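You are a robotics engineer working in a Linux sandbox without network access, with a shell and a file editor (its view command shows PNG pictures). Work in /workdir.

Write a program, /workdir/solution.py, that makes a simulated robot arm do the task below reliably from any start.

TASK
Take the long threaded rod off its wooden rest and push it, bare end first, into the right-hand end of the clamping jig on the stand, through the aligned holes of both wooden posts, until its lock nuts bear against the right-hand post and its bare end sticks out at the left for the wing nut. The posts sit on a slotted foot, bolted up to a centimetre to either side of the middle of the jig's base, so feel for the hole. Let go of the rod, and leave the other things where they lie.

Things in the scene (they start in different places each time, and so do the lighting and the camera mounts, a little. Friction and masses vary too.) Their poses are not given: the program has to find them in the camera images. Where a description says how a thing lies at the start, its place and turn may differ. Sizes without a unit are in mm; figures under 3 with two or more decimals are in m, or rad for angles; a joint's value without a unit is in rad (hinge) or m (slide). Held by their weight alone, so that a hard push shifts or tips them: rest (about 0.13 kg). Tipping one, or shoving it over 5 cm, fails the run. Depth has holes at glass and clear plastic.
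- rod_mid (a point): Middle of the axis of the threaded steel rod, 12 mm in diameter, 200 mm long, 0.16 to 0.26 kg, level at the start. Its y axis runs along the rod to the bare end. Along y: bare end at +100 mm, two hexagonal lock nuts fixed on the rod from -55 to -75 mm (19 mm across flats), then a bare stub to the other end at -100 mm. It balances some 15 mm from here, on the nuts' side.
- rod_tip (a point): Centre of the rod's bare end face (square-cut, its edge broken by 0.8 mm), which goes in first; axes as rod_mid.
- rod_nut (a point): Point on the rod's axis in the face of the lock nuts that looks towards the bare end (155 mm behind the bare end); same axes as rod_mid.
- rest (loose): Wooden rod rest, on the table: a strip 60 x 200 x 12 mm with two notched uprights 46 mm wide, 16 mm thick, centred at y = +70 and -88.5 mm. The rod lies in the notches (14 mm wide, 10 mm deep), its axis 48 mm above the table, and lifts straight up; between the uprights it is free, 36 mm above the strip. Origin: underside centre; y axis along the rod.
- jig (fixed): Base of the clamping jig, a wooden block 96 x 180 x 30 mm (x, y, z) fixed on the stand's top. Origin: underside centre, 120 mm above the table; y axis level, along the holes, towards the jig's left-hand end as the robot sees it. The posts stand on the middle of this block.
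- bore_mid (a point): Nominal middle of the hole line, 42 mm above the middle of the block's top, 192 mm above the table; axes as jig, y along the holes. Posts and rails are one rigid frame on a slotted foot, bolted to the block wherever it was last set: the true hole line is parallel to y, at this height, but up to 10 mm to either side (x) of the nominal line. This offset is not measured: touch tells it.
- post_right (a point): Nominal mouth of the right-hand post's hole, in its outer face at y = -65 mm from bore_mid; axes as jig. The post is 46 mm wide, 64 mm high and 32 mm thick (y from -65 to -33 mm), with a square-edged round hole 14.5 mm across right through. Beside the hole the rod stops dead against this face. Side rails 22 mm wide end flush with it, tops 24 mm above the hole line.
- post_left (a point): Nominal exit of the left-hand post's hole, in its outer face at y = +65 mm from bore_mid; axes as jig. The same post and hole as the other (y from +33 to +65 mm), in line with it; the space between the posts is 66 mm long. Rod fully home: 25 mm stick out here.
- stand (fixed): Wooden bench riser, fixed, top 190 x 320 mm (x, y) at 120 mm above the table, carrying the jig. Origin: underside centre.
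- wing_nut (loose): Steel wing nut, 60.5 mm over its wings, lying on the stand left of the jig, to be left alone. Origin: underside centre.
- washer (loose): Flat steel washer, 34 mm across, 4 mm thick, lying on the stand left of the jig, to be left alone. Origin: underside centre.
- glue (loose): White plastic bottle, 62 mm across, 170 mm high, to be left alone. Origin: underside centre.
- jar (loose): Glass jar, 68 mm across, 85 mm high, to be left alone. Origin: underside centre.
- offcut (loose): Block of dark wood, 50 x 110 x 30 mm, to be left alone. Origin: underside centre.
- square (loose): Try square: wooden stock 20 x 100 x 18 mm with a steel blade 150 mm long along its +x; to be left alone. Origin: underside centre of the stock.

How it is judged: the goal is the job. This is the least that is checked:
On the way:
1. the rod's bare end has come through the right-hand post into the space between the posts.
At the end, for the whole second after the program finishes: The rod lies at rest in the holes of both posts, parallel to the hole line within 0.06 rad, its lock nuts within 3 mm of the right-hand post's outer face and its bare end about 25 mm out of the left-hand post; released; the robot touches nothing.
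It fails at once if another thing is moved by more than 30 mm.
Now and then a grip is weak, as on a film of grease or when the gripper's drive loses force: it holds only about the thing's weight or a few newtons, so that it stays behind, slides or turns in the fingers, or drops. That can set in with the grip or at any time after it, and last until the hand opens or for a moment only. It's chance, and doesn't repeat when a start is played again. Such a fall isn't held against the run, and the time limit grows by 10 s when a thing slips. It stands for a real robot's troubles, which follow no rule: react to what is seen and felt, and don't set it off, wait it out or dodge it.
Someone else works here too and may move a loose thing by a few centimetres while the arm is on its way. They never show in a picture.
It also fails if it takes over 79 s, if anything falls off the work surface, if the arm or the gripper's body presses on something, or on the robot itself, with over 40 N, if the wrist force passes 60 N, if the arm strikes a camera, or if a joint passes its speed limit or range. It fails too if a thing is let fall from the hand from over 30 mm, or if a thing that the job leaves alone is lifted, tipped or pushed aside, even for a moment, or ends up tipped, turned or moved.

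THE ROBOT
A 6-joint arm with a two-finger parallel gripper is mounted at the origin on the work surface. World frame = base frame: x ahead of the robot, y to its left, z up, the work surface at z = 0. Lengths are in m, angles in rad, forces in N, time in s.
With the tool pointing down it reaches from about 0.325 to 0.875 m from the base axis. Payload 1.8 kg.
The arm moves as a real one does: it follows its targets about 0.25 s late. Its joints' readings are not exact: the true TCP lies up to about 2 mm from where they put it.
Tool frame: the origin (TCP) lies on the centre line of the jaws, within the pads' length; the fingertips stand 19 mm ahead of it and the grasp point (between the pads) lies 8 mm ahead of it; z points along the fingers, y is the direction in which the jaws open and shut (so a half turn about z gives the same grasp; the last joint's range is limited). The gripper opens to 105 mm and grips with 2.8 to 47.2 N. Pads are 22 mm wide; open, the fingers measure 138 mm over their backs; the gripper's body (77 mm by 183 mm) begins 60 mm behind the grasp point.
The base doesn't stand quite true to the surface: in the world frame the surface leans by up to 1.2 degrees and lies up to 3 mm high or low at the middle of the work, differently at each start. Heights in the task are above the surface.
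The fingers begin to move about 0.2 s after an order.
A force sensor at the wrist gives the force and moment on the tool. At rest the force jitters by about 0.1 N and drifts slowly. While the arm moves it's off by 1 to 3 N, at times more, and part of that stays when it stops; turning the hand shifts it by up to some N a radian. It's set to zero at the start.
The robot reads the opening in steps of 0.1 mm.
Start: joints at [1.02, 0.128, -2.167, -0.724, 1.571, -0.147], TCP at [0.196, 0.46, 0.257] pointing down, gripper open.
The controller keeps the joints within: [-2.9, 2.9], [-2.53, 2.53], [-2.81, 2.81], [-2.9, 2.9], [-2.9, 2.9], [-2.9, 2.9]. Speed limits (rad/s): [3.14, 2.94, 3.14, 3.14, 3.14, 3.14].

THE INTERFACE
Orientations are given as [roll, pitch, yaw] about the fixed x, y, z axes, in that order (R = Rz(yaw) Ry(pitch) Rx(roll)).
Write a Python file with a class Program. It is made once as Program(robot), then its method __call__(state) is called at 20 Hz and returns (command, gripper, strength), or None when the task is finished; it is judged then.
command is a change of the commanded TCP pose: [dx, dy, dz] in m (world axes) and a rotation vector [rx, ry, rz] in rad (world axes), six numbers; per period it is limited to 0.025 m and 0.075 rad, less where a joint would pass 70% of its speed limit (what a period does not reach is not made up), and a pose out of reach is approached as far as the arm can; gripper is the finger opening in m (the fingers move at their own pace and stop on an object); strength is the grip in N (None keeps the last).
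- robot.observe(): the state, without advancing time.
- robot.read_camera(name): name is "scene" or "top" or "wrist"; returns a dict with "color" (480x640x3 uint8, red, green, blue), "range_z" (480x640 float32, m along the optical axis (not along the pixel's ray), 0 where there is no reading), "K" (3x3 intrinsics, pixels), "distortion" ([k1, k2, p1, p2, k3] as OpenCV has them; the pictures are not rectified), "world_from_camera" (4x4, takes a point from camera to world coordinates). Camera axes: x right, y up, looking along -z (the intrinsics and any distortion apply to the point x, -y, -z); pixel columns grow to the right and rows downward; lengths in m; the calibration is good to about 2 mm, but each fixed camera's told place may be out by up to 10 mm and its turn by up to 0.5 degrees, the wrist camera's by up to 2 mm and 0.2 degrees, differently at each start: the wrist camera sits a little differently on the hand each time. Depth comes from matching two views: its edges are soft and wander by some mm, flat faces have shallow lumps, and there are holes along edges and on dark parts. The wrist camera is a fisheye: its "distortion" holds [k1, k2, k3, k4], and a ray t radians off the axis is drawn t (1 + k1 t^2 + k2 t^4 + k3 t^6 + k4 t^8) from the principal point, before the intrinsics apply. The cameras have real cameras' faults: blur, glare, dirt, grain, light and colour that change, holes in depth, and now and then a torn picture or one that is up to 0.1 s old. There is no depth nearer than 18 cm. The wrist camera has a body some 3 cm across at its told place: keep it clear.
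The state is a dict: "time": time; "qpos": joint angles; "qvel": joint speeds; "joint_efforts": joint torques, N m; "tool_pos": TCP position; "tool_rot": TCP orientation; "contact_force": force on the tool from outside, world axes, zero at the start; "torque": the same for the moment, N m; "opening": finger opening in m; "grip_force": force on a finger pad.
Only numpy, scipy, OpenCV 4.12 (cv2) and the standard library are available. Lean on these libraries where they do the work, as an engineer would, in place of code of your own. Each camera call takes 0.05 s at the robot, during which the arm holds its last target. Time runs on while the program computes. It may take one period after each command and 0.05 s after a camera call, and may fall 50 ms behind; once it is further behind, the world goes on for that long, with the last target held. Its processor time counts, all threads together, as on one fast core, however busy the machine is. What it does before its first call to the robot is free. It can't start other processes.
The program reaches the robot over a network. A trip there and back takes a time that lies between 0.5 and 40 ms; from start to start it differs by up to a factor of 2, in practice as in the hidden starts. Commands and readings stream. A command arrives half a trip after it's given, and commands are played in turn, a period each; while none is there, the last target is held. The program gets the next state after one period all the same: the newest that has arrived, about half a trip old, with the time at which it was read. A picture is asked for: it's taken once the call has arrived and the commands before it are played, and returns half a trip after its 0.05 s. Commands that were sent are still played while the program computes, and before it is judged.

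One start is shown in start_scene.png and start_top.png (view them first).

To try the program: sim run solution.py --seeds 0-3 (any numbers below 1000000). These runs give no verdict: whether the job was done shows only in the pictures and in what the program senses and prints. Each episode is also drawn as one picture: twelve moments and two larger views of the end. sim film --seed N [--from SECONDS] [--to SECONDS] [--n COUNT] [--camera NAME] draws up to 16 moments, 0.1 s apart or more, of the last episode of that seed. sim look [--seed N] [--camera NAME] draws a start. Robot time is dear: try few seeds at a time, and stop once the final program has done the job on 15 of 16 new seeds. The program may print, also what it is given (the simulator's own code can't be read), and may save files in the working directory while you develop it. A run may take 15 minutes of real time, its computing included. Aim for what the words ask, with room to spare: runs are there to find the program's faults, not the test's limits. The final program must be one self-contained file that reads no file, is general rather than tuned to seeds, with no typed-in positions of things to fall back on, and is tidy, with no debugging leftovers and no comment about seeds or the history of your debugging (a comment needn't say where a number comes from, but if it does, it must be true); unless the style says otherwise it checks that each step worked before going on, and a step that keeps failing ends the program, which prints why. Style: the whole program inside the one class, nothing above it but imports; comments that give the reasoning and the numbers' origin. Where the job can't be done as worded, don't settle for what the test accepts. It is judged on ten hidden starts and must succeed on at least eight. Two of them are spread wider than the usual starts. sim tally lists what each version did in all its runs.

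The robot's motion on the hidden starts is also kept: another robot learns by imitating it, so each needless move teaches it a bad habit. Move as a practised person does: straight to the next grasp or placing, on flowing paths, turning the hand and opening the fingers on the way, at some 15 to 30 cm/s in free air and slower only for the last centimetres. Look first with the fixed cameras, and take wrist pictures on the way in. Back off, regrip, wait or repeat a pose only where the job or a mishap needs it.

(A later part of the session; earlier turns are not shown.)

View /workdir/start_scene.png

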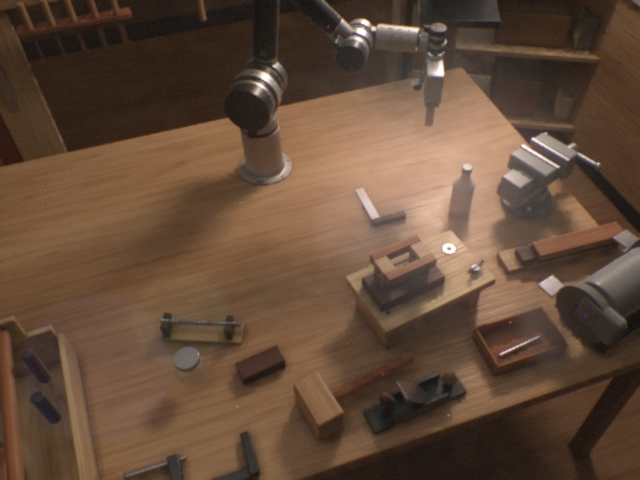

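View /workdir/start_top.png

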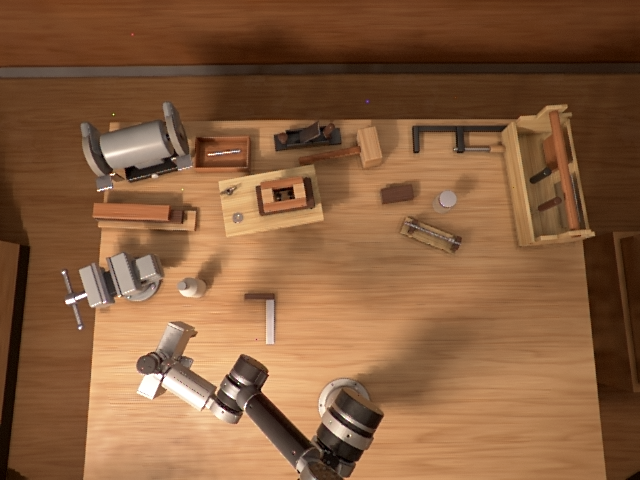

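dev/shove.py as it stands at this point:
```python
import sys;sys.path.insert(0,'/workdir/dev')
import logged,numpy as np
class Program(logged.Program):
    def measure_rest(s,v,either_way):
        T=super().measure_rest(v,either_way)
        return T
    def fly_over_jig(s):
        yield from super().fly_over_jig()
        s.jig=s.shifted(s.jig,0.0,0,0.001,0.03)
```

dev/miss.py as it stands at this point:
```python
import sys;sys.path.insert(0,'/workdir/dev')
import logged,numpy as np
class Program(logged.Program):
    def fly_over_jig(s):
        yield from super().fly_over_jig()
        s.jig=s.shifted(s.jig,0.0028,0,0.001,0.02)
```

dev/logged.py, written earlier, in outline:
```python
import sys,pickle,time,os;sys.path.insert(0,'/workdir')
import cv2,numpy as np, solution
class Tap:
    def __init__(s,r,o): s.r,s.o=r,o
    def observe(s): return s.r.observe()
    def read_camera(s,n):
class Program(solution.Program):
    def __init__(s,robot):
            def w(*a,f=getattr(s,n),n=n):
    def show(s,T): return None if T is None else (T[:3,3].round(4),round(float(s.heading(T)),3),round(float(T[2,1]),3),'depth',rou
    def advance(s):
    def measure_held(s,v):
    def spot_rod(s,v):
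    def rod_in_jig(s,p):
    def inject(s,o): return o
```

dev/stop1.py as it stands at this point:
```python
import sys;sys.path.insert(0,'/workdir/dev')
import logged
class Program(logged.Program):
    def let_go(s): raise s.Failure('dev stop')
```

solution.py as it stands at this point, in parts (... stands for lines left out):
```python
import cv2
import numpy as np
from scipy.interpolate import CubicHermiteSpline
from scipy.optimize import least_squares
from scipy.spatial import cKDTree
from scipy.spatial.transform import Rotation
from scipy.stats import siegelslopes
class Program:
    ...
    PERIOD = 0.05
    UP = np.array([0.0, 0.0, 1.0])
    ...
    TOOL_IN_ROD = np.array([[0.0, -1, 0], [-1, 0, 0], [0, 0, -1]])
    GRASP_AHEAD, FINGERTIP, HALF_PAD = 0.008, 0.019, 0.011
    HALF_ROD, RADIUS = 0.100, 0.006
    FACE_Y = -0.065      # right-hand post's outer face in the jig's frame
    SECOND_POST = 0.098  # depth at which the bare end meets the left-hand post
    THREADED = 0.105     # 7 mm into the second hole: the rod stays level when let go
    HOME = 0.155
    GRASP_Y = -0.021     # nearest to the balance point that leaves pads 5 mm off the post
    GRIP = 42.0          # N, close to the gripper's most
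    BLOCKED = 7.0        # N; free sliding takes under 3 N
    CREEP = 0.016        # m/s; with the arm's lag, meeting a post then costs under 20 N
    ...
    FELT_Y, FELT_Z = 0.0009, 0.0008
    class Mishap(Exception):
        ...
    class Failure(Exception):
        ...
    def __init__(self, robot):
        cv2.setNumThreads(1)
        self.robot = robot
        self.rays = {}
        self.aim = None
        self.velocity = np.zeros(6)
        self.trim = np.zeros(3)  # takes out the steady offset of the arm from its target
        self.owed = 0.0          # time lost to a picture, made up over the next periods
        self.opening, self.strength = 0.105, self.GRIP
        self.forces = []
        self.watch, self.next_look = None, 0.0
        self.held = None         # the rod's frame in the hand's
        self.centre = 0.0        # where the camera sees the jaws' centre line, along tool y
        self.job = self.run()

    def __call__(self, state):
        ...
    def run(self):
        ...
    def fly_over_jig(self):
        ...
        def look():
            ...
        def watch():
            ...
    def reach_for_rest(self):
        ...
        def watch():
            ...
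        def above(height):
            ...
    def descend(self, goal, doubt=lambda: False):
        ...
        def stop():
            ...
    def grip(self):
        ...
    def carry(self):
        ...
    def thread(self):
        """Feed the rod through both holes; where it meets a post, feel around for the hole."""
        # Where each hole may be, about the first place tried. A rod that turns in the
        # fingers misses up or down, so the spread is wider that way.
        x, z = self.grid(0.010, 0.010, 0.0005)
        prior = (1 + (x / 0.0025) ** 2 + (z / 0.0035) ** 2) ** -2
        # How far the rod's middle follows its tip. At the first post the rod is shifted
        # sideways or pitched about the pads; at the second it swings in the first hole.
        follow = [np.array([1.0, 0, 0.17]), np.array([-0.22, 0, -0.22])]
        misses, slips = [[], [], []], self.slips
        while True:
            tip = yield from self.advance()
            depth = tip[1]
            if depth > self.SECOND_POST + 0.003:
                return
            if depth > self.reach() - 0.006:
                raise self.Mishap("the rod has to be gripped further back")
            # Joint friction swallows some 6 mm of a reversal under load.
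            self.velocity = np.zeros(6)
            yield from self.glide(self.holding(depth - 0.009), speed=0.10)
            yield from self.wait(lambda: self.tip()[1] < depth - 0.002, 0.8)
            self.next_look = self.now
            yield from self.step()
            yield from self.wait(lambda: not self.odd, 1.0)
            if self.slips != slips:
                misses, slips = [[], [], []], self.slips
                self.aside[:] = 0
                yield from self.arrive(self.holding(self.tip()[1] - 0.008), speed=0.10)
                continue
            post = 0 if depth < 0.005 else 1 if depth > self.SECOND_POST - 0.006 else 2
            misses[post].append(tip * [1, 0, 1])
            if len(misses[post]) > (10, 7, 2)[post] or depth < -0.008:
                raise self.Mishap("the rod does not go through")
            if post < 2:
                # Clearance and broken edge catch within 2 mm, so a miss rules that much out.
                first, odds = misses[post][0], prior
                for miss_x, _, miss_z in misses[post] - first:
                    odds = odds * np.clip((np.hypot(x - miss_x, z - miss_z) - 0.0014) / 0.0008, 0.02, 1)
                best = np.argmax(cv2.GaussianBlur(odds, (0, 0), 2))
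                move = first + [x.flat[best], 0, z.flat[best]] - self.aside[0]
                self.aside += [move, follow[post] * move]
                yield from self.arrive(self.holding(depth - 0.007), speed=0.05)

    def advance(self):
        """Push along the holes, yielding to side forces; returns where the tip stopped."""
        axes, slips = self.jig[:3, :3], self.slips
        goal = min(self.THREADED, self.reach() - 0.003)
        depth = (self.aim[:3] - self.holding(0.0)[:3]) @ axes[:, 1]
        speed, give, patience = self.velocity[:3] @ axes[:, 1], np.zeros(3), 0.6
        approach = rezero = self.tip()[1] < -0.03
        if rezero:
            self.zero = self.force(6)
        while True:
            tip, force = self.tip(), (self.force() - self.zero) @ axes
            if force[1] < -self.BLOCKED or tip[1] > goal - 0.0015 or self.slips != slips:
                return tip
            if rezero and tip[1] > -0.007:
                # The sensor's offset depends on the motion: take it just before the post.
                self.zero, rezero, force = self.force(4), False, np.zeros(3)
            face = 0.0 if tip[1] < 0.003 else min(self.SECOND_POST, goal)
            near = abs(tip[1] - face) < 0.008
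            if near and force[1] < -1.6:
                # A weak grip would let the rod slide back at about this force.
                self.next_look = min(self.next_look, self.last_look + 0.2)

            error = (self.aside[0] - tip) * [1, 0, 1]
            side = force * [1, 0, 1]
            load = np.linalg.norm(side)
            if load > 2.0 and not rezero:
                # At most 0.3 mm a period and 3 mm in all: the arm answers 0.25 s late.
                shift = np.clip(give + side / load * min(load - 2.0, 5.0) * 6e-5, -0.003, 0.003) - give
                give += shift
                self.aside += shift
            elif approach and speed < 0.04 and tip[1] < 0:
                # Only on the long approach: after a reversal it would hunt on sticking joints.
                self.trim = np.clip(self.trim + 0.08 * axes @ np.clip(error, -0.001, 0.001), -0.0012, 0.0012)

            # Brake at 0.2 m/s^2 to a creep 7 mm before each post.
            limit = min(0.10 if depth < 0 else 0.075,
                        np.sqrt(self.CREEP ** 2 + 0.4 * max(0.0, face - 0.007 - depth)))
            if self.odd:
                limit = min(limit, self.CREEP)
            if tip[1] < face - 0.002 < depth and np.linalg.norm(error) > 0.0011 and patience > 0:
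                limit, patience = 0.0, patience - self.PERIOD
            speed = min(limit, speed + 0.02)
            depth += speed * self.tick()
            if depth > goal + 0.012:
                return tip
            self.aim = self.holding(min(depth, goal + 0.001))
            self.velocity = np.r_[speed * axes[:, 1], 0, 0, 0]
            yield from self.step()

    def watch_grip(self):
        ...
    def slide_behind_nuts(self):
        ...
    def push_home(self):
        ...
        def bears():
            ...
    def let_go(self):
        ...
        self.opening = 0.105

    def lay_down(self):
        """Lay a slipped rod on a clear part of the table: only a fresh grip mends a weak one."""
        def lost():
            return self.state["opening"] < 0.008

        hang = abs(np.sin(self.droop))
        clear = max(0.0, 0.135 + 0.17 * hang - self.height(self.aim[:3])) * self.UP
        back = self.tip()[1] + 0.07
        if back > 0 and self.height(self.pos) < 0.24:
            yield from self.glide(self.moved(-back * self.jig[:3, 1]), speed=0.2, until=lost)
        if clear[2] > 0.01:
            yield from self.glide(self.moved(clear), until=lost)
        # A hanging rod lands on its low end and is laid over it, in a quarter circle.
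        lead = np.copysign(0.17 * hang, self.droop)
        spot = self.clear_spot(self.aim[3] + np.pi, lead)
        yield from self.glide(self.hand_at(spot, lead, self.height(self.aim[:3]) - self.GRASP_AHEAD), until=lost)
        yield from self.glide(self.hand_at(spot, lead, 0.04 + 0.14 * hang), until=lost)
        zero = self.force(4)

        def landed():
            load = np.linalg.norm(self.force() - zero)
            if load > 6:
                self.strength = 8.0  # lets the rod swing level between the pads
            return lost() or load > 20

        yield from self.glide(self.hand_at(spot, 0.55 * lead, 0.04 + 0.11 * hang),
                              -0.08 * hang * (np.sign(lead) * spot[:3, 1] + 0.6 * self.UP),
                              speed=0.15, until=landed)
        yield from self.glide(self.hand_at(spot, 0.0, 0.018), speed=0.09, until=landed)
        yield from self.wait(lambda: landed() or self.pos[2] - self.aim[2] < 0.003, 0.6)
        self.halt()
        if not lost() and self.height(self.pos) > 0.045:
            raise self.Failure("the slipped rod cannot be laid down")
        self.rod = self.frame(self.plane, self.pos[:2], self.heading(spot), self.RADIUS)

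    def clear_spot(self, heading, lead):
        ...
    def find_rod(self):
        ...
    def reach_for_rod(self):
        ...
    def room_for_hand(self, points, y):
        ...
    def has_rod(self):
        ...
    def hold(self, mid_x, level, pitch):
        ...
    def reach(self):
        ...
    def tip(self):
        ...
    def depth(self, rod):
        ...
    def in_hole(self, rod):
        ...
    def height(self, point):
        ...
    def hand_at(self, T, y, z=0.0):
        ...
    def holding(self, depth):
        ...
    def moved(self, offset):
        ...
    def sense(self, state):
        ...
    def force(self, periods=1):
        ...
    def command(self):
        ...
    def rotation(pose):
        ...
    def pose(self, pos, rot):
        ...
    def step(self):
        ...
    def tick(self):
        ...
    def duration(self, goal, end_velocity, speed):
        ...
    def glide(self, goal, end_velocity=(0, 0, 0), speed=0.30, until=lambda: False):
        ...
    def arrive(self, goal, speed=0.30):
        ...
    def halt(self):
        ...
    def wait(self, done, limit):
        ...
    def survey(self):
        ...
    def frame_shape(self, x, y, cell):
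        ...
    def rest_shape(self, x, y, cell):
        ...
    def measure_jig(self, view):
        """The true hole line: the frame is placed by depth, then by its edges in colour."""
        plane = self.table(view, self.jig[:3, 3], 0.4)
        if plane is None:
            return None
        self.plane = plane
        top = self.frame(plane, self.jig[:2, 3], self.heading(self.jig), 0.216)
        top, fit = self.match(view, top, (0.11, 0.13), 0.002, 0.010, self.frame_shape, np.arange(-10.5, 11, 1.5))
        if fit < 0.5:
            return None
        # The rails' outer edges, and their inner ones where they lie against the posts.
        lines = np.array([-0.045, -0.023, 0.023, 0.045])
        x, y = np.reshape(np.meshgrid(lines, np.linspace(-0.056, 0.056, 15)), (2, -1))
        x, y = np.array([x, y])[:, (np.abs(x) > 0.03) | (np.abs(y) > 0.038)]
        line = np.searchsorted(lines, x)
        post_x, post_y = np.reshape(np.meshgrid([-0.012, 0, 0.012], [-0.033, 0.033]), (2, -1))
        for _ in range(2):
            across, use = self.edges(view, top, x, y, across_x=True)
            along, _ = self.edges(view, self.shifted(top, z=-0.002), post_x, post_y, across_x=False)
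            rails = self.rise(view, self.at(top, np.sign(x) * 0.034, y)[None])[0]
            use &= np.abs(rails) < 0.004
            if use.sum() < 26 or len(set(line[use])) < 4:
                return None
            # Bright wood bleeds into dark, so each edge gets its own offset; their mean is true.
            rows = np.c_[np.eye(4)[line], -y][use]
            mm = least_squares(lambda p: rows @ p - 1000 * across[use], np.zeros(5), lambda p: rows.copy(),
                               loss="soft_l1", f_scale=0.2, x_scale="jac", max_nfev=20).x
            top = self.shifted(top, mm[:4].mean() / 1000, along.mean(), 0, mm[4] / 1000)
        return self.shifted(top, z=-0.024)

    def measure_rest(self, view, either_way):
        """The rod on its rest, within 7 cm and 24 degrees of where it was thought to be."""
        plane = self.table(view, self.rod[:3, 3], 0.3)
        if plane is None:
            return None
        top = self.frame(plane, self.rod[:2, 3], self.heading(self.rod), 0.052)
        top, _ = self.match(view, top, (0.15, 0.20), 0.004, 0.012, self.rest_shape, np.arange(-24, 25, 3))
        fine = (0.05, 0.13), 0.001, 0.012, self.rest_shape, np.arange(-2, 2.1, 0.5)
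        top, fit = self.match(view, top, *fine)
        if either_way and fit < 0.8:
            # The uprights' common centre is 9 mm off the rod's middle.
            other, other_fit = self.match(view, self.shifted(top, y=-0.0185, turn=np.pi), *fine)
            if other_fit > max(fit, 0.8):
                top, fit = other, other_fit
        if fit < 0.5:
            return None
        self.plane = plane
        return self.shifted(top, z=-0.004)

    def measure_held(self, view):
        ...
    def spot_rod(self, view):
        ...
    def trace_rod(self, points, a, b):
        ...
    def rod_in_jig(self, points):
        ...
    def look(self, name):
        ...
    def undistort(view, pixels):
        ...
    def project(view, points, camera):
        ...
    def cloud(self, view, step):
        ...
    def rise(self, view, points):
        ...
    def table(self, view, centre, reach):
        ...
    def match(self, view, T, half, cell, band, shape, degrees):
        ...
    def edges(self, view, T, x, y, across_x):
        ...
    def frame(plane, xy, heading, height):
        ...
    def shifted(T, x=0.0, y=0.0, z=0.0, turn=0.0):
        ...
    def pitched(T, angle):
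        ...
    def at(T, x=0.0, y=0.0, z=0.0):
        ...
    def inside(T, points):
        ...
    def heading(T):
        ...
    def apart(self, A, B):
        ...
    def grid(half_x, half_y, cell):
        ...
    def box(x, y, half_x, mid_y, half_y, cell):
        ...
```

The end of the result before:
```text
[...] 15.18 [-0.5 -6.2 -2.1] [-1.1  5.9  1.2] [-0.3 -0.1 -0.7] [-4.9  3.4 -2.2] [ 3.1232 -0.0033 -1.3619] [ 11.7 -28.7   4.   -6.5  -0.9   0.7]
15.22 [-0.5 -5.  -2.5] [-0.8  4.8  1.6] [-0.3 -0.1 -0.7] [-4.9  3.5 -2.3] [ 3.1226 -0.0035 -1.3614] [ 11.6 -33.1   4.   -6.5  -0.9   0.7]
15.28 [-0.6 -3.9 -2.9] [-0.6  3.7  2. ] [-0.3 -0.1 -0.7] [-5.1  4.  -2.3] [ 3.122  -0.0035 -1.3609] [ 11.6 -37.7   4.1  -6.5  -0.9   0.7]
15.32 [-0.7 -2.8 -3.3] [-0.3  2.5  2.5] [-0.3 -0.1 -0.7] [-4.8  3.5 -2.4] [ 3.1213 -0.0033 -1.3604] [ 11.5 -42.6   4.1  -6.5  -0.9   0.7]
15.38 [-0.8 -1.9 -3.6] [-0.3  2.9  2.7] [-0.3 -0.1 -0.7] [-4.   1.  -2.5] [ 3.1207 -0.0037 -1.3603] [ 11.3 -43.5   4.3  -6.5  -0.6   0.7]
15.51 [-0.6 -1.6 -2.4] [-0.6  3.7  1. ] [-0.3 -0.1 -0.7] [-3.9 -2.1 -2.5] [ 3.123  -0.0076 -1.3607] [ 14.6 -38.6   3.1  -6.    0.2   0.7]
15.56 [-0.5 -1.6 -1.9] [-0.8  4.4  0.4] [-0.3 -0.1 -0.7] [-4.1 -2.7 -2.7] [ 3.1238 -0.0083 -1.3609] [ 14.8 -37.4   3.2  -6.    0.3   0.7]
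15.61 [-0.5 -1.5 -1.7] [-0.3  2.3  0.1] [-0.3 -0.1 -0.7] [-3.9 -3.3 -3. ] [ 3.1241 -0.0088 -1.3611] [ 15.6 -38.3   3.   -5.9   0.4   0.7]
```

```bash
cd /workdir; python3 - <<'E'
s=open('solution.py').read()
def rep(a,b):
    global s
    assert s.count(a)==1,(s.count(a),a)
    s=s.replace(a,b)
rep('''                yield from self.arrive(self.holding(depth - 0.007), speed=0.05)
''','''            # The joints break free one by one after a reversal, so take a run-up.
            yield from self.glide(self.holding(depth - 0.022), speed=0.08)
''')
rep("self.holding(self.tip()[1] - 0.008), speed=0.10)","self.holding(self.tip()[1] - 0.015), speed=0.10)")
rep("if tip[1] < face - 0.002 < depth and","if tip[1] < face - 0.004 < depth and")
rep("(z / 0.0035) ** 2","(z / 0.0030) ** 2")
open('solution.py','w').write(s)
E
sim run dev/shove.py --seeds 1 & sim run dev/miss.py --seeds 4 & wait; sed -n 60,400p solution.py
```

```text
seed 1: ran (37.55 s, 0.37 s of it while the program computed)
  peaks (forces smoothed over 0.04 s; joint_speed as a share of its limit): {'wrist_N': 20.89, 'joint_speed': 0.34}
  printed:
    [3.7 reach_for_rest] [6.5 grip] [7.0 carry] [8.7 thread] 
     10.0 adv [ 0.5 -1.7  0.7] [-0.8 -9.3 -0.7] [[0.0, 0.0, 0.0], [0.0, 0.0, 0.0]]
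    
     12.3 adv [ 0.7 -1.7 -1.3] [-0.2 -9.7 -0.2] [[0.5, 0.0, -1.8], [0.5, 0.0, -0.3]]
    
     14.6 adv [ 0.8 -1.8  3.9] [ -0.7 -12.2  -0.7] [[0.5, 0.0, 3.2], [0.5, 0.0, 0.6]]
    
     17.0 adv [-1.9 -1.2  1.6] [-0.3 -8.2 -0.5] [[-2.0, 0.0, 1.2], [-2.0, 0.0, 0.2]]
    
     19.1 adv [ 3.4 -1.9  2. ] [ -1.  -13.   -0.9] [[3.0, 0.0, 1.2], [3.0, 0.0, 0.2]]
    
     23.7 adv [-2.  97.1 -1.2] [ -1.4 -11.2  -4.2] [[-2.0, 0.0, -1.3], [-2.0, 0.0, -0.3]]
    
     26.2 adv [-2.6 96.8 -4.1] [ 0.1 -8.2 -2.8] [[-2.7, 0.0, -4.2], [-2.8, 0.0, -0.2]]
    
     28.8 adv [-2.4 96.9  0.6] [ 1.8 -9.5 -0.7] [[-2.3, 0.0, 0.6], [-3.3, 0.0, -2.0]]
    
     32.1 adv [  1.6 105.4  -2.3] [-0.   0.1 -0.3] [[1.5, 0.0, -1.7], [-3.0, 0.0, -1.5]]
    [32.1 slide_behind_nuts] [33.2 push_home]  in jig depth 0.1535
    Done: the rod is home.
    /workdir/data/q22103536.pkl
seed 1 drawn, picture: /workdir/pics/film_48_1.png
1 run
seed 4: ran (42.03 s, 0.41 s of it while the program computed)
  peaks (forces smoothed over 0.04 s; joint_speed as a share of its limit): {'wrist_N': 25.58, 'joint_speed': 0.38}
  printed:
    [4.2 reach_for_rest] [7.6 grip] [8.0 carry] [10.4 thread] 
     12.0 adv [0.2 0.2 0.2] [ 0.2 -7.2  0.3] [[0.0, 0.0, 0.0], [0.0, 0.0, 0.0]]
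    
     14.6 adv [ 0.4  0.3 -3.6] [ -0.8 -13.4   0.8] [[0.2, 0.0, -2.3], [0.2, 0.0, -0.4]]
    
     17.0 adv [0.7 0.3 3.3] [-0.1 -8.2  0.5] [[0.2, 0.0, 2.7], [0.2, 0.0, 0.5]]
    
     19.4 adv [-1.7  0.9 -1.9] [ -0.9 -11.    0.6] [[-1.8, 0.0, -0.8], [-1.8, 0.0, -0.1]]
    
     21.8 adv [ 2.1  0.2 -1.3] [-0.3 -9.8  0.2] [[2.2, 0.0, -0.8], [2.2, 0.0, -0.1]]
    
     24.2 adv [-1.6  0.5  1.5] [ 0.2 -9.6  0. ] [[-1.8, 0.0, 1.7], [-1.8, 0.0, 0.3]]
    
     26.7 adv [ 3.1  0.2 -0. ] [ -0.7 -13.8   0.7] [[2.7, 0.0, 1.2], [2.7, 0.0, 0.2]]
    
     29.1 adv [3.3 0.1 2.7] [ 0.1 -7.5  0.1] [[3.2, 0.0, 2.7], [3.2, 0.0, 0.5]]
    
     31.4 adv [-1.4  0.4  4.7] [-0.3 -7.3 -0.3] [[-1.8, 0.0, 4.2], [-1.8, 0.0, 0.7]]
    
     36.2 adv [ -3.9 103.6   0.1] [ 0.8  0.  -0.7] [[-3.8, 0.0, 0.2], [-3.8, 0.0, 0.0]]
    [36.2 slide_behind_nuts] [37.4 push_home]  in jig depth 0.1552
    Done: the rod is home.
    /workdir/data/q22105745.pkl
seed 4 drawn, picture: /workdir/pics/film_47_4.png
1 run
        self.watch, self.next_look = None, 0.0
        self.held = None         # the rod's frame in the hand's
        self.centre = 0.0        # where the camera sees the jaws' centre line, along tool y
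        self.job = self.run()

    def __call__(self, state):
        self.sense(state)
        try:
            next(self.job)
        except StopIteration:
            return None
        except self.Failure as reason:
            print("Stopped:", reason)
            return None
        return self.command(), self.opening, self.strength

    # ------------------------------------------------------------------ the job

    def run(self):
        self.survey()
        yield from self.fly_over_jig()
        for attempt in range(6):
            try:
                if attempt == 0:
                    yield from self.reach_for_rest()
                    yield from self.grip()
                else:
                    yield from self.find_rod()
                    yield from self.reach_for_rod()
                if self.held is not None:
                    yield from self.carry()
                    yield from self.thread()
                    yield from self.slide_behind_nuts()
                yield from self.push_home()
                print("Done: the rod is home.")
                return
            except self.Mishap as what:
                print(f"At {self.now:.1f} s: {what}.")
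                yield from self.let_go()
        raise self.Failure("the rod did not get home in six attempts")

    def fly_over_jig(self):
        """Pass along the hole line on the way to the rod, the hand turned as for threading."""
        views, marks = [], [0.115, 0.085, 0.055, 0.025]

        def look():
            found = self.measure_jig(self.look("wrist"))
            if found is not None:
                views.append(found)

        def watch():
            if marks and self.inside(self.jig, self.pos)[1] < marks[0]:
                marks.pop(0)
                look()

        # 112 mm above the holes, the whole frame is beyond the camera's 18 cm near limit.
        self.opening = 0.075
        along = -0.20 * self.jig[:3, 1]
        yield from self.glide(self.hand_at(self.jig, 0.10, 0.112), along)
        self.watch = watch
        yield from self.glide(self.hand_at(self.jig, -0.05, 0.112), along, speed=0.22)
        self.watch = None
        for _ in range(8):
            if len(views) >= 2:
                local = np.linalg.inv(views[-1]) @ views
                middle = np.median(local, axis=0)
                if np.sum(np.abs(local - middle)[:, [0, 2], 3].max(1) < 0.0006) >= 2:
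                    self.jig = self.shifted(views[-1], *middle[:3, 3], middle[1, 0])
                    return
            yield from self.arrive(self.hand_at(self.jig, 0.07, 0.112))
            look()
        raise self.Failure("the wrist camera cannot make out the jig's posts")

    def reach_for_rest(self):
        """Come down on the rod, looking as long as there is depth: the rest may be moved."""
        last, sure = None, False

        def watch():
            nonlocal last, sure
            offset = self.pos - self.rod[:3, 3]
            if self.now < self.next_look or np.hypot(*offset[:2]) > 0.20 or offset[2] < 0.078:
                return
            found = self.measure_rest(self.look("wrist"), either_way=last is None)
            if found is not None:
                # A late or torn picture looks like a shove, so a change needs a second one.
                sure = any(T is not None and self.apart(T, found) < 0.004 for T in (last, self.rod))
                self.rod, last = found if sure else self.rod, found
            self.next_look = self.now + (0.30 if sure else 0.15)

        def above(height):
            return lambda: self.hand_at(self.rod, self.GRASP_Y, height)

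        self.watch = watch
        yield from self.glide(above(0.065), -0.11 * self.UP)
        for _ in range(3):
            if sure:
                self.opening = 0.040
                if (yield from self.descend(above(0.0), lambda: not sure)):
                    self.watch = None
                    return
            self.opening, self.velocity, sure = 0.075, np.zeros(6), False
            yield from self.arrive(above(0.10))
            yield from self.wait(lambda: sure, 1.0)
            yield from self.glide(above(0.10))
        raise self.Mishap("cannot get at the rod on its rest")

    def descend(self, goal, doubt=lambda: False):
        """The last stretch down, given up on doubt or when the fingers land on something."""
        zero = self.force(4)

        def stop():
            return doubt() or (self.force() - zero)[2] > 8

        yield from self.glide(goal, speed=0.14, until=stop)
        # The fingers need 0.4 s to reach the rod; the arm settles meanwhile.
        yield from self.wait(lambda: stop() or self.pos[2] - self.aim[2] < 0.011, 0.6)
        if stop():
            self.halt()
            return False
        return True

    def grip(self):
        """Close on the rod; a grip that does not build up its force is taken again."""
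        self.strength = self.GRIP
        for _ in range(3):
            self.opening = 0.0
            firm = yield from self.wait(lambda: self.state["grip_force"] > 0.8 * self.GRIP, 0.9)
            if firm or not self.has_rod():
                break
            self.opening = 0.030
            yield from self.wait(lambda: self.state["opening"] > 0.026, 1.0)
        if not self.has_rod():
            raise self.Mishap("the fingers did not close on the rod")
        # The pads centre and square the rod; height, pitch and reach stay as it lay.
        lying = np.linalg.inv(self.tool) @ self.rod
        self.hold(lying[0, 3], lying[2, 3], -np.arcsin(lying[2, 1]))
        self.usual, self.odd, self.slips, self.droop = [], [], 0, 0.0
        self.aside = np.zeros((2, 3))
        self.zero = self.force(6) - 2.0 * self.UP  # the rod weighs some 2 N
        # Its outline shows only once the background is beyond the camera's near limit.
        self.in_view = -np.inf if self.in_hole(self.rod) else self.pos[2] + 0.06
        self.watch, self.next_look = self.watch_grip, self.now

    def carry(self):
        """Bring the rod onto the hole line, already moving along it."""
        if self.in_hole(self.rod):
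            yield from self.arrive(self.holding(self.tip()[1]), speed=0.05)
            return
        ends = self.inside(self.jig, self.at(self.rod, y=np.array([-1, 1]) * self.HALF_ROD))
        if ends[:, 1].max() < -0.15:
            # To the right of the stand: up over the 85 mm jar, then straight there.
            rise = max(0.06, 0.108 - self.height(self.rod[:3, 3]))
            yield from self.glide(self.moved(rise * self.rod[:3, 2]), 0.2 * self.UP)
        else:
            # On or beside the stand: draw the rod from under its top, then over the posts.
            if self.height(self.rod[:3, 3]) < 0.10:
                yield from self.glide(self.moved(0.02 * self.UP), 0.04 * self.UP)
                yield from self.glide(self.moved(0.03 * self.UP - self.covered * self.rod[:3, 1]),
                                      0.08 * self.UP)
            yield from self.glide(self.moved((0.26 - self.height(self.aim[:3])) * self.UP))
            yield from self.glide(self.holding(-0.085) + np.r_[0.06 * self.UP, 0, 0, 0])
        yield from self.glide(lambda: self.holding(-0.055), 0.10 * self.jig[:3, 1])

    def thread(self):
        """Feed the rod through both holes; where it meets a post, feel around for the hole."""
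        # Where each hole may be, about the first place tried. A rod that turns in the
        # fingers misses up or down, so the spread is wider that way.
        x, z = self.grid(0.010, 0.010, 0.0005)
        prior = (1 + (x / 0.0025) ** 2 + (z / 0.0030) ** 2) ** -2
        # How far the rod's middle follows its tip. At the first post the rod is shifted
        # sideways or pitched about the pads; at the second it swings in the first hole.
        follow = [np.array([1.0, 0, 0.17]), np.array([-0.22, 0, -0.22])]
        misses, slips = [[], [], []], self.slips
        while True:
            tip = yield from self.advance()
            depth = tip[1]
            if depth > self.SECOND_POST + 0.003:
                return
            if depth > self.reach() - 0.006:
                raise self.Mishap("the rod has to be gripped further back")
            # Joint friction swallows some 6 mm of a reversal under load.
            self.velocity = np.zeros(6)
            yield from self.glide(self.holding(depth - 0.009), speed=0.10)
            yield from self.wait(lambda: self.tip()[1] < depth - 0.002, 0.8)
            self.next_look = self.now
            yield from self.step()
            yield from self.wait(lambda: not self.odd, 1.0)
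            if self.slips != slips:
                misses, slips = [[], [], []], self.slips
                self.aside[:] = 0
                yield from self.arrive(self.holding(self.tip()[1] - 0.015), speed=0.10)
                continue
            post = 0 if depth < 0.005 else 1 if depth > self.SECOND_POST - 0.006 else 2
            misses[post].append(tip * [1, 0, 1])
            if len(misses[post]) > (10, 7, 2)[post] or depth < -0.008:
                raise self.Mishap("the rod does not go through")
            if post < 2:
                # Clearance and broken edge catch within 2 mm, so a miss rules that much out.
                first, odds = misses[post][0], prior
                for miss_x, _, miss_z in misses[post] - first:
                    odds = odds * np.clip((np.hypot(x - miss_x, z - miss_z) - 0.0014) / 0.0008, 0.02, 1)
                best = np.argmax(cv2.GaussianBlur(odds, (0, 0), 2))
                move = first + [x.flat[best], 0, z.flat[best]] - self.aside[0]
                self.aside += [move, follow[post] * move]
            # The joints break free one by one after a reversal, so take a run-up.
            yield from self.glide(self.holding(depth - 0.022), speed=0.08)

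    def advance(self):
        """Push along the holes, yielding to side forces; returns where the tip stopped."""
        axes, slips = self.jig[:3, :3], self.slips
        goal = min(self.THREADED, self.reach() - 0.003)
        depth = (self.aim[:3] - self.holding(0.0)[:3]) @ axes[:, 1]
        speed, give, patience = self.velocity[:3] @ axes[:, 1], np.zeros(3), 0.6
        approach = rezero = self.tip()[1] < -0.03
        if rezero:
            self.zero = self.force(6)
        while True:
            tip, force = self.tip(), (self.force() - self.zero) @ axes
            if force[1] < -self.BLOCKED or tip[1] > goal - 0.0015 or self.slips != slips:
                return tip
            if rezero and tip[1] > -0.007:
                # The sensor's offset depends on the motion: take it just before the post.
                self.zero, rezero, force = self.force(4), False, np.zeros(3)
            face = 0.0 if tip[1] < 0.003 else min(self.SECOND_POST, goal)
            near = abs(tip[1] - face) < 0.008
            if near and force[1] < -1.6:
                # A weak grip would let the rod slide back at about this force.
                self.next_look = min(self.next_look, self.last_look + 0.2)

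            error = (self.aside[0] - tip) * [1, 0, 1]
            side = force * [1, 0, 1]
            load = np.linalg.norm(side)
            if load > 2.0 and not rezero:
                # At most 0.3 mm a period and 3 mm in all: the arm answers 0.25 s late.
                shift = np.clip(give + side / load * min(load - 2.0, 5.0) * 6e-5, -0.003, 0.003) - give
                give += shift
                self.aside += shift
            elif approach and speed < 0.04 and tip[1] < 0:
                # Only on the long approach: after a reversal it would hunt on sticking joints.
                self.trim = np.clip(self.trim + 0.08 * axes @ np.clip(error, -0.001, 0.001), -0.0012, 0.0012)

            # Brake at 0.2 m/s^2 to a creep 7 mm before each post.
            limit = min(0.10 if depth < 0 else 0.075,
                        np.sqrt(self.CREEP ** 2 + 0.4 * max(0.0, face - 0.007 - depth)))
            if self.odd:
                limit = min(limit, self.CREEP)
            if tip[1] < face - 0.004 < depth and np.linalg.norm(error) > 0.0011 and patience > 0:
                limit, patience = 0.0, patience - self.PERIOD
            speed = min(limit, speed + 0.02)
            depth += speed * self.tick()
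            if depth > goal + 0.012:
                return tip
            self.aim = self.holding(min(depth, goal + 0.001))
            self.velocity = np.r_[speed * axes[:, 1], 0, 0, 0]
            yield from self.step()

    def watch_grip(self):
        """Follow the rod in the fingers; take up a small slip, give up on a large one."""
        if not self.has_rod():
            raise self.Mishap("the rod slipped out of the fingers")
        if self.state["grip_force"] < 0.6 * self.GRIP:
            self.next_look = min(self.next_look, self.last_look + 0.2)
        if self.now < self.next_look or self.pos[2] < self.in_view:
            return
        seen, self.in_view = self.measure_held(self.look("wrist")), -np.inf
        # Readings carry a steady error of their own, so compare with earlier ones if there
        # are any. Checked: slide, height at the pads and height of the stub.
        before, slack = (np.median(self.usual, axis=0)[:3], 1.0) if self.usual else (self.grasp, 1.6)
        entered = self.tip()[1] > 0.002
        if seen is not None:
            slide, sink, turn = seen[:3] - before
            # In the hole the rod rocks elastically in the pads, which is no slip.
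            limits = [0.003, 0.0025, np.inf] if entered else [0.003, 0.002, 0.0015]
            if np.all(np.abs([slide, sink, sink + 0.07 * turn]) < slack * np.array(limits)):
                self.odd, self.next_look = [], self.now + 0.45
                if not entered:
                    self.usual.append(seen)
                    mid_x, _, _, self.centre = np.median(self.usual, axis=0)
                    self.hold(mid_x, *self.grasp[1:])
                return
        self.odd.append(seen)
        self.next_look = self.now + 0.10
        self.droop = -seen[2] if seen is not None else self.droop
        if len(self.odd) < 3:
            return
        if self.odd[-1] is None or self.odd[-2] is None:
            if len(self.odd) < 5:
                return
            if self.tip()[1] < 0.025:
                self.droop = np.copysign(np.pi / 2, self.droop if abs(self.droop) > 0.03 else 1.0)
            raise self.Mishap("the rod has swung out of sight in the fingers")
        settled = np.all(np.abs(self.odd[-1] - self.odd[-2])[:3] < [0.0015, 0.0015, 0.02])
        if not settled and len(self.odd) < 4:
            return
        seen = np.mean(self.odd[-2:], axis=0)
        mid_x, level, pitch = self.grasp + seen[:3] - before
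        self.centre = seen[3]
        self.hold(mid_x, level, pitch)
        self.usual, self.odd, self.slips = self.odd[-2:], [], self.slips + 1
        # Deep in the hole the rod can be let go, and a fresh grip is the surer cure.
        if (not settled or self.slips > 2 or abs(pitch) > 0.25 or level > 0.0175
                or self.reach() < 0.06 or self.tip()[1] > 0.025):
            raise self.Mishap("the rod has slipped in the fingers")
        print(f"At {self.now:.1f} s: the rod has shifted in the fingers; allowing for it.")

    def slide_behind_nuts(self):
        """Let the rod lie in the holes and run the fingers back along it, past the nuts."""
        self.watch, self.held, depth = None, None, self.tip()[1]
        self.rod = self.shifted(self.jig, self.aside[1, 0], self.FACE_Y + depth - self.HALF_ROD)
        self.opening = 0.034  # the nuts measure 22 mm over their corners
        yield from self.wait(lambda: self.state["opening"] > 0.014, 1.0)
        yield from self.glide(self.hand_at(self.rod, -0.091), speed=0.2)
        if not (yield from self.wait(lambda: self.inside(self.rod, self.pos)[1] < -0.080, 1.0)):
            raise self.Mishap("the fingers did not get behind the nuts")

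    def push_home(self):
        """Push on the nuts with the pads' edges, which needs no grip, and check the result."""
        along = self.jig[:3, 1]
        self.opening = 0.015  # clear of the 12 mm stub, inside the 19 mm nuts
        yield from self.wait(lambda: self.state["opening"] < 0.026, 1.0)
        zero = self.force(3)

        def bears():
            return (self.force() - zero) @ along < -self.BLOCKED

        home = self.shifted(self.jig, self.inside(self.jig, self.rod[:3, 3])[0],
                            self.FACE_Y + self.HOME - self.HALF_ROD)
        pads = -0.075 - self.HALF_PAD
        creep = self.CREEP * along
        if (home[:3, 3] - self.rod[:3, 3]) @ along > 0.008:
            yield from self.glide(self.hand_at(home, pads - 0.004), creep, speed=0.10, until=bears)
        yield from self.glide(self.hand_at(home, pads + 0.011), creep, speed=1.1 * self.CREEP, until=bears)
        felt = bears() and abs(self.inside(home, self.pos)[1] - pads) < 0.004

        self.opening, self.velocity, self.rod = 0.065, np.zeros(6), home
        yield from self.glide(self.moved(0.080 * self.UP - 0.010 * along), speed=0.25)
        yield from self.wait(lambda: self.aim[2] - self.pos[2] < 0.005, 0.6)
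        for _ in range(3):
            rod = self.rod_in_jig(self.cloud(self.look("wrist"), 1))
            if rod is not None and self.depth(rod) > self.HOME - (0.004 if felt else 0.0015):
                return
```

```bash
cd /workdir; python3 - <<'E'
s=open('solution.py').read()
def rep(a,b):
    global s
    assert s.count(a)==1,(s.count(a),a)
    s=s.replace(a,b)
def between(a,b,new):
    global s
    i=s.index(a);j=s.index(b,i);s=s[:i]+new+s[j:]
between("        self.rays = {}","        self.job = self.run()",'''        self.rays, self.forces = {}, []
        self.aim, self.velocity = None, np.zeros(6)
        self.opening, self.strength = 0.105, self.GRIP
        self.trim = np.zeros(3)  # takes out the steady offset of the arm from its aim
        self.owed = 0.0          # time lost to a picture, made up over the next periods
        self.watch, self.next_look, self.last_look = None, 0.0, 0.0
        self.plane = self.jig = self.rod = None  # table; frames of the hole line and lying rod
        self.points = None       # the last point cloud searched for the rod
        self.covered = 0.0       # how far a fallen rod's bare end lies under the stand
        self.held = None         # the rod's frame in the hand's
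        self.centre = 0.0        # where the camera sees the jaws' centre line, along tool y
''')
rep('''        self.usual, self.odd, self.slips, self.droop = [], [], 0, 0.0
        self.aside = np.zeros((2, 3))
''','''        self.usual, self.odd = [], []    # readings that agree with this grip, and that don't
        self.slips, self.droop = 0, 0.0
        self.aside = np.zeros((2, 3))    # offsets of tip and middle from the hole line
''')
rep('''        if fit < 0.5:
            return None
        self.plane = plane
        return self.shifted(top, z=-0.004)
''','''        return self.shifted(top, z=-0.004) if fit > 0.5 else None
''')
between("        hang = abs(np.sin(self.droop))","        # A hanging rod lands",'''        hang = abs(np.sin(self.droop))
        side, depth, _ = self.tip()
        if abs(side) < 0.05 and -0.07 < depth < 0.04:
            yield from self.glide(self.moved(-(depth + 0.07) * self.jig[:3, 1]), speed=0.2, until=lost)
        # Keep the low end above the stand, and above the posts if they may be in the way.
        beside = self.inside(self.jig, self.aim[:3])[1] > -0.15
        rise = (0.25 if beside else 0.135) + 0.17 * hang - self.height(self.aim[:3])
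        if rise > 0.01:
            yield from self.glide(self.moved(rise * self.UP), until=lost)
''')
rep('''        if (not settled or self.slips > 2''','''        if (not settled or self.slips > 2''')
open('solution.py','w').write(s)
E
mk(){ cat > dev/$1.py <<E
import sys;sys.path.insert(0,'/workdir/dev')
import logged,numpy as np
class Program(logged.Program):
    def inject(s,o):
        if s.t0 is None and s.held is not None and ($2): s.t0=s.now;print('\n INJECT',s.now)
        if s.t0 is not None and s.grips==1 and s.opening==0 and s.now-s.t0<$3: return o[0],$4,$5
        return o
E
}
mk stay True 0.6 0.013 42; mk dropface "s.tip()[1]>-.008" 0.3 0.013 42; mk dropin "s.tip()[1]>.004" 0.3 0.013 42
sim run dev/stay.py --seeds 10 & sim run dev/dropface.py --seeds 11 & sim run dev/dropin.py --seeds 13 & wait
```

```text
seed 10: ran (25.12 s, 0.2 s of it while the program computed)
  peaks (forces smoothed over 0.04 s; joint_speed as a share of its limit): {'wrist_N': 16.92, 'joint_speed': 0.46}
  printed:
    [3.9 reach_for_rest] [6.2 grip] [6.6 carry] 
     INJECT 6.6167
    
     7.4 held None [-21.2   9.7   1.2] 0.012960000000000001 0.0
     7.5 held None [-21.2   9.7   1.2] 0.00888 0.0At 7.6 s: the rod slipped out of the fingers.
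    [7.6 let_go] [8.7 find_rod] 
     9.9 spot [ 0.5522 -0.1497  0.0459] 2.378 0.017 depth -0.1425
    [9.9 reach_for_rod] 
     11.3 spot [ 0.5516 -0.1503  0.0461] 2.378 0.015 depth -0.1431
    [13.4 grip] [13.8 carry] [15.3 thread] 
     19.9 adv [  0.1 104.2   0.1] [-0.2  0.   0.1] [[0.0, 0.0, -0.3], [0.0, 0.0, -0.3]]
    [19.9 slide_behind_nuts] [21.0 push_home]  in jig depth 0.1544
    Done: the rod is home.
    /workdir/data/q22117159.pkl
seed 10 drawn, picture: /workdir/pics/film_49_10.png
1 run
seed 11: ran (31.39 s, 0.23 s of it while the program computed)
  peaks (forces smoothed over 0.04 s; joint_speed as a share of its limit): {'wrist_N': 22.01, 'joint_speed': 0.37}
  printed:
    [4.2 reach_for_rest] [7.4 grip] [7.9 carry] [9.9 thread] 
     INJECT 10.9083
    
     11.3 held None [-21.   10.1  -0.3] 0.012960000000000001 0.0
     11.4 held None [-21.   10.1  -0.3] 0.012960000000000001 0.0At 11.5 s: the rod slipped out of the fingers.
    [11.5 let_go] [12.4 find_rod] 
     13.6 spot [ 0.5581 -0.0607  0.0043] 1.276 -0.026 depth -0.0676
    [13.6 reach_for_rod] 
     15.0 spot [ 0.5576 -0.0616  0.0048] 1.274 -0.028 depth -0.0687
    [18.8 grip] [19.1 carry] [22.0 thread] 
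     26.1 adv [ -0.2 104.3  -0.1] [-0.4  0.3 -0.2] [[0.0, 0.0, 0.0], [0.0, 0.0, 0.0]]
    [26.1 slide_behind_nuts] [27.2 push_home]  in jig depth 0.1544
    Done: the rod is home.
    /workdir/data/q22118197.pkl
seed 11 drawn, picture: /workdir/pics/film_51_11.png
1 run
seed 13: ran (34.98 s, 0.31 s of it while the program computed)
  peaks (forces smoothed over 0.04 s; joint_speed as a share of its limit): {'wrist_N': 19.54, 'joint_speed': 0.35}
  printed:
    [4.1 reach_for_rest] [7.0 grip] [7.5 carry] [9.4 thread] 
     11.0 adv [1.3 0.3 2.6] [-0.2 -9.2 -0.6] [[0.0, 0.0, 0.0], [0.0, 0.0, 0.0]]
    
     INJECT 13.3833
    
     13.8 held None [-23.1  10.8   3.8] 0.012960000000000001 0.0
     14.0 held None [-23.1  10.8   3.8] 0.012960000000000001 0.0At 14.1 s: the rod slipped out of the fingers.
    [14.1 let_go] [15.0 find_rod] 
     16.1 spot [ 0.6006 -0.1302  0.0068] 1.427 -0.021 depth -0.0614
    [16.1 reach_for_rod] 
     17.6 spot [ 0.6011 -0.1308  0.007 ] 1.428 -0.021 depth -0.0618
    [21.8 grip] [22.2 carry] [25.2 thread] 
     29.5 adv [  1.  103.6   0.8] [-0.9 -0.8 -1.8] [[-0.0, 0.0, -0.0], [-0.0, 0.0, -0.0]]
    [29.5 slide_behind_nuts] [30.6 push_home]  in jig depth 0.1543
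    Done: the rod is home.
    /workdir/data/q22119360.pkl
seed 13 drawn, picture: /workdir/pics/film_50_13.png
1 run
```

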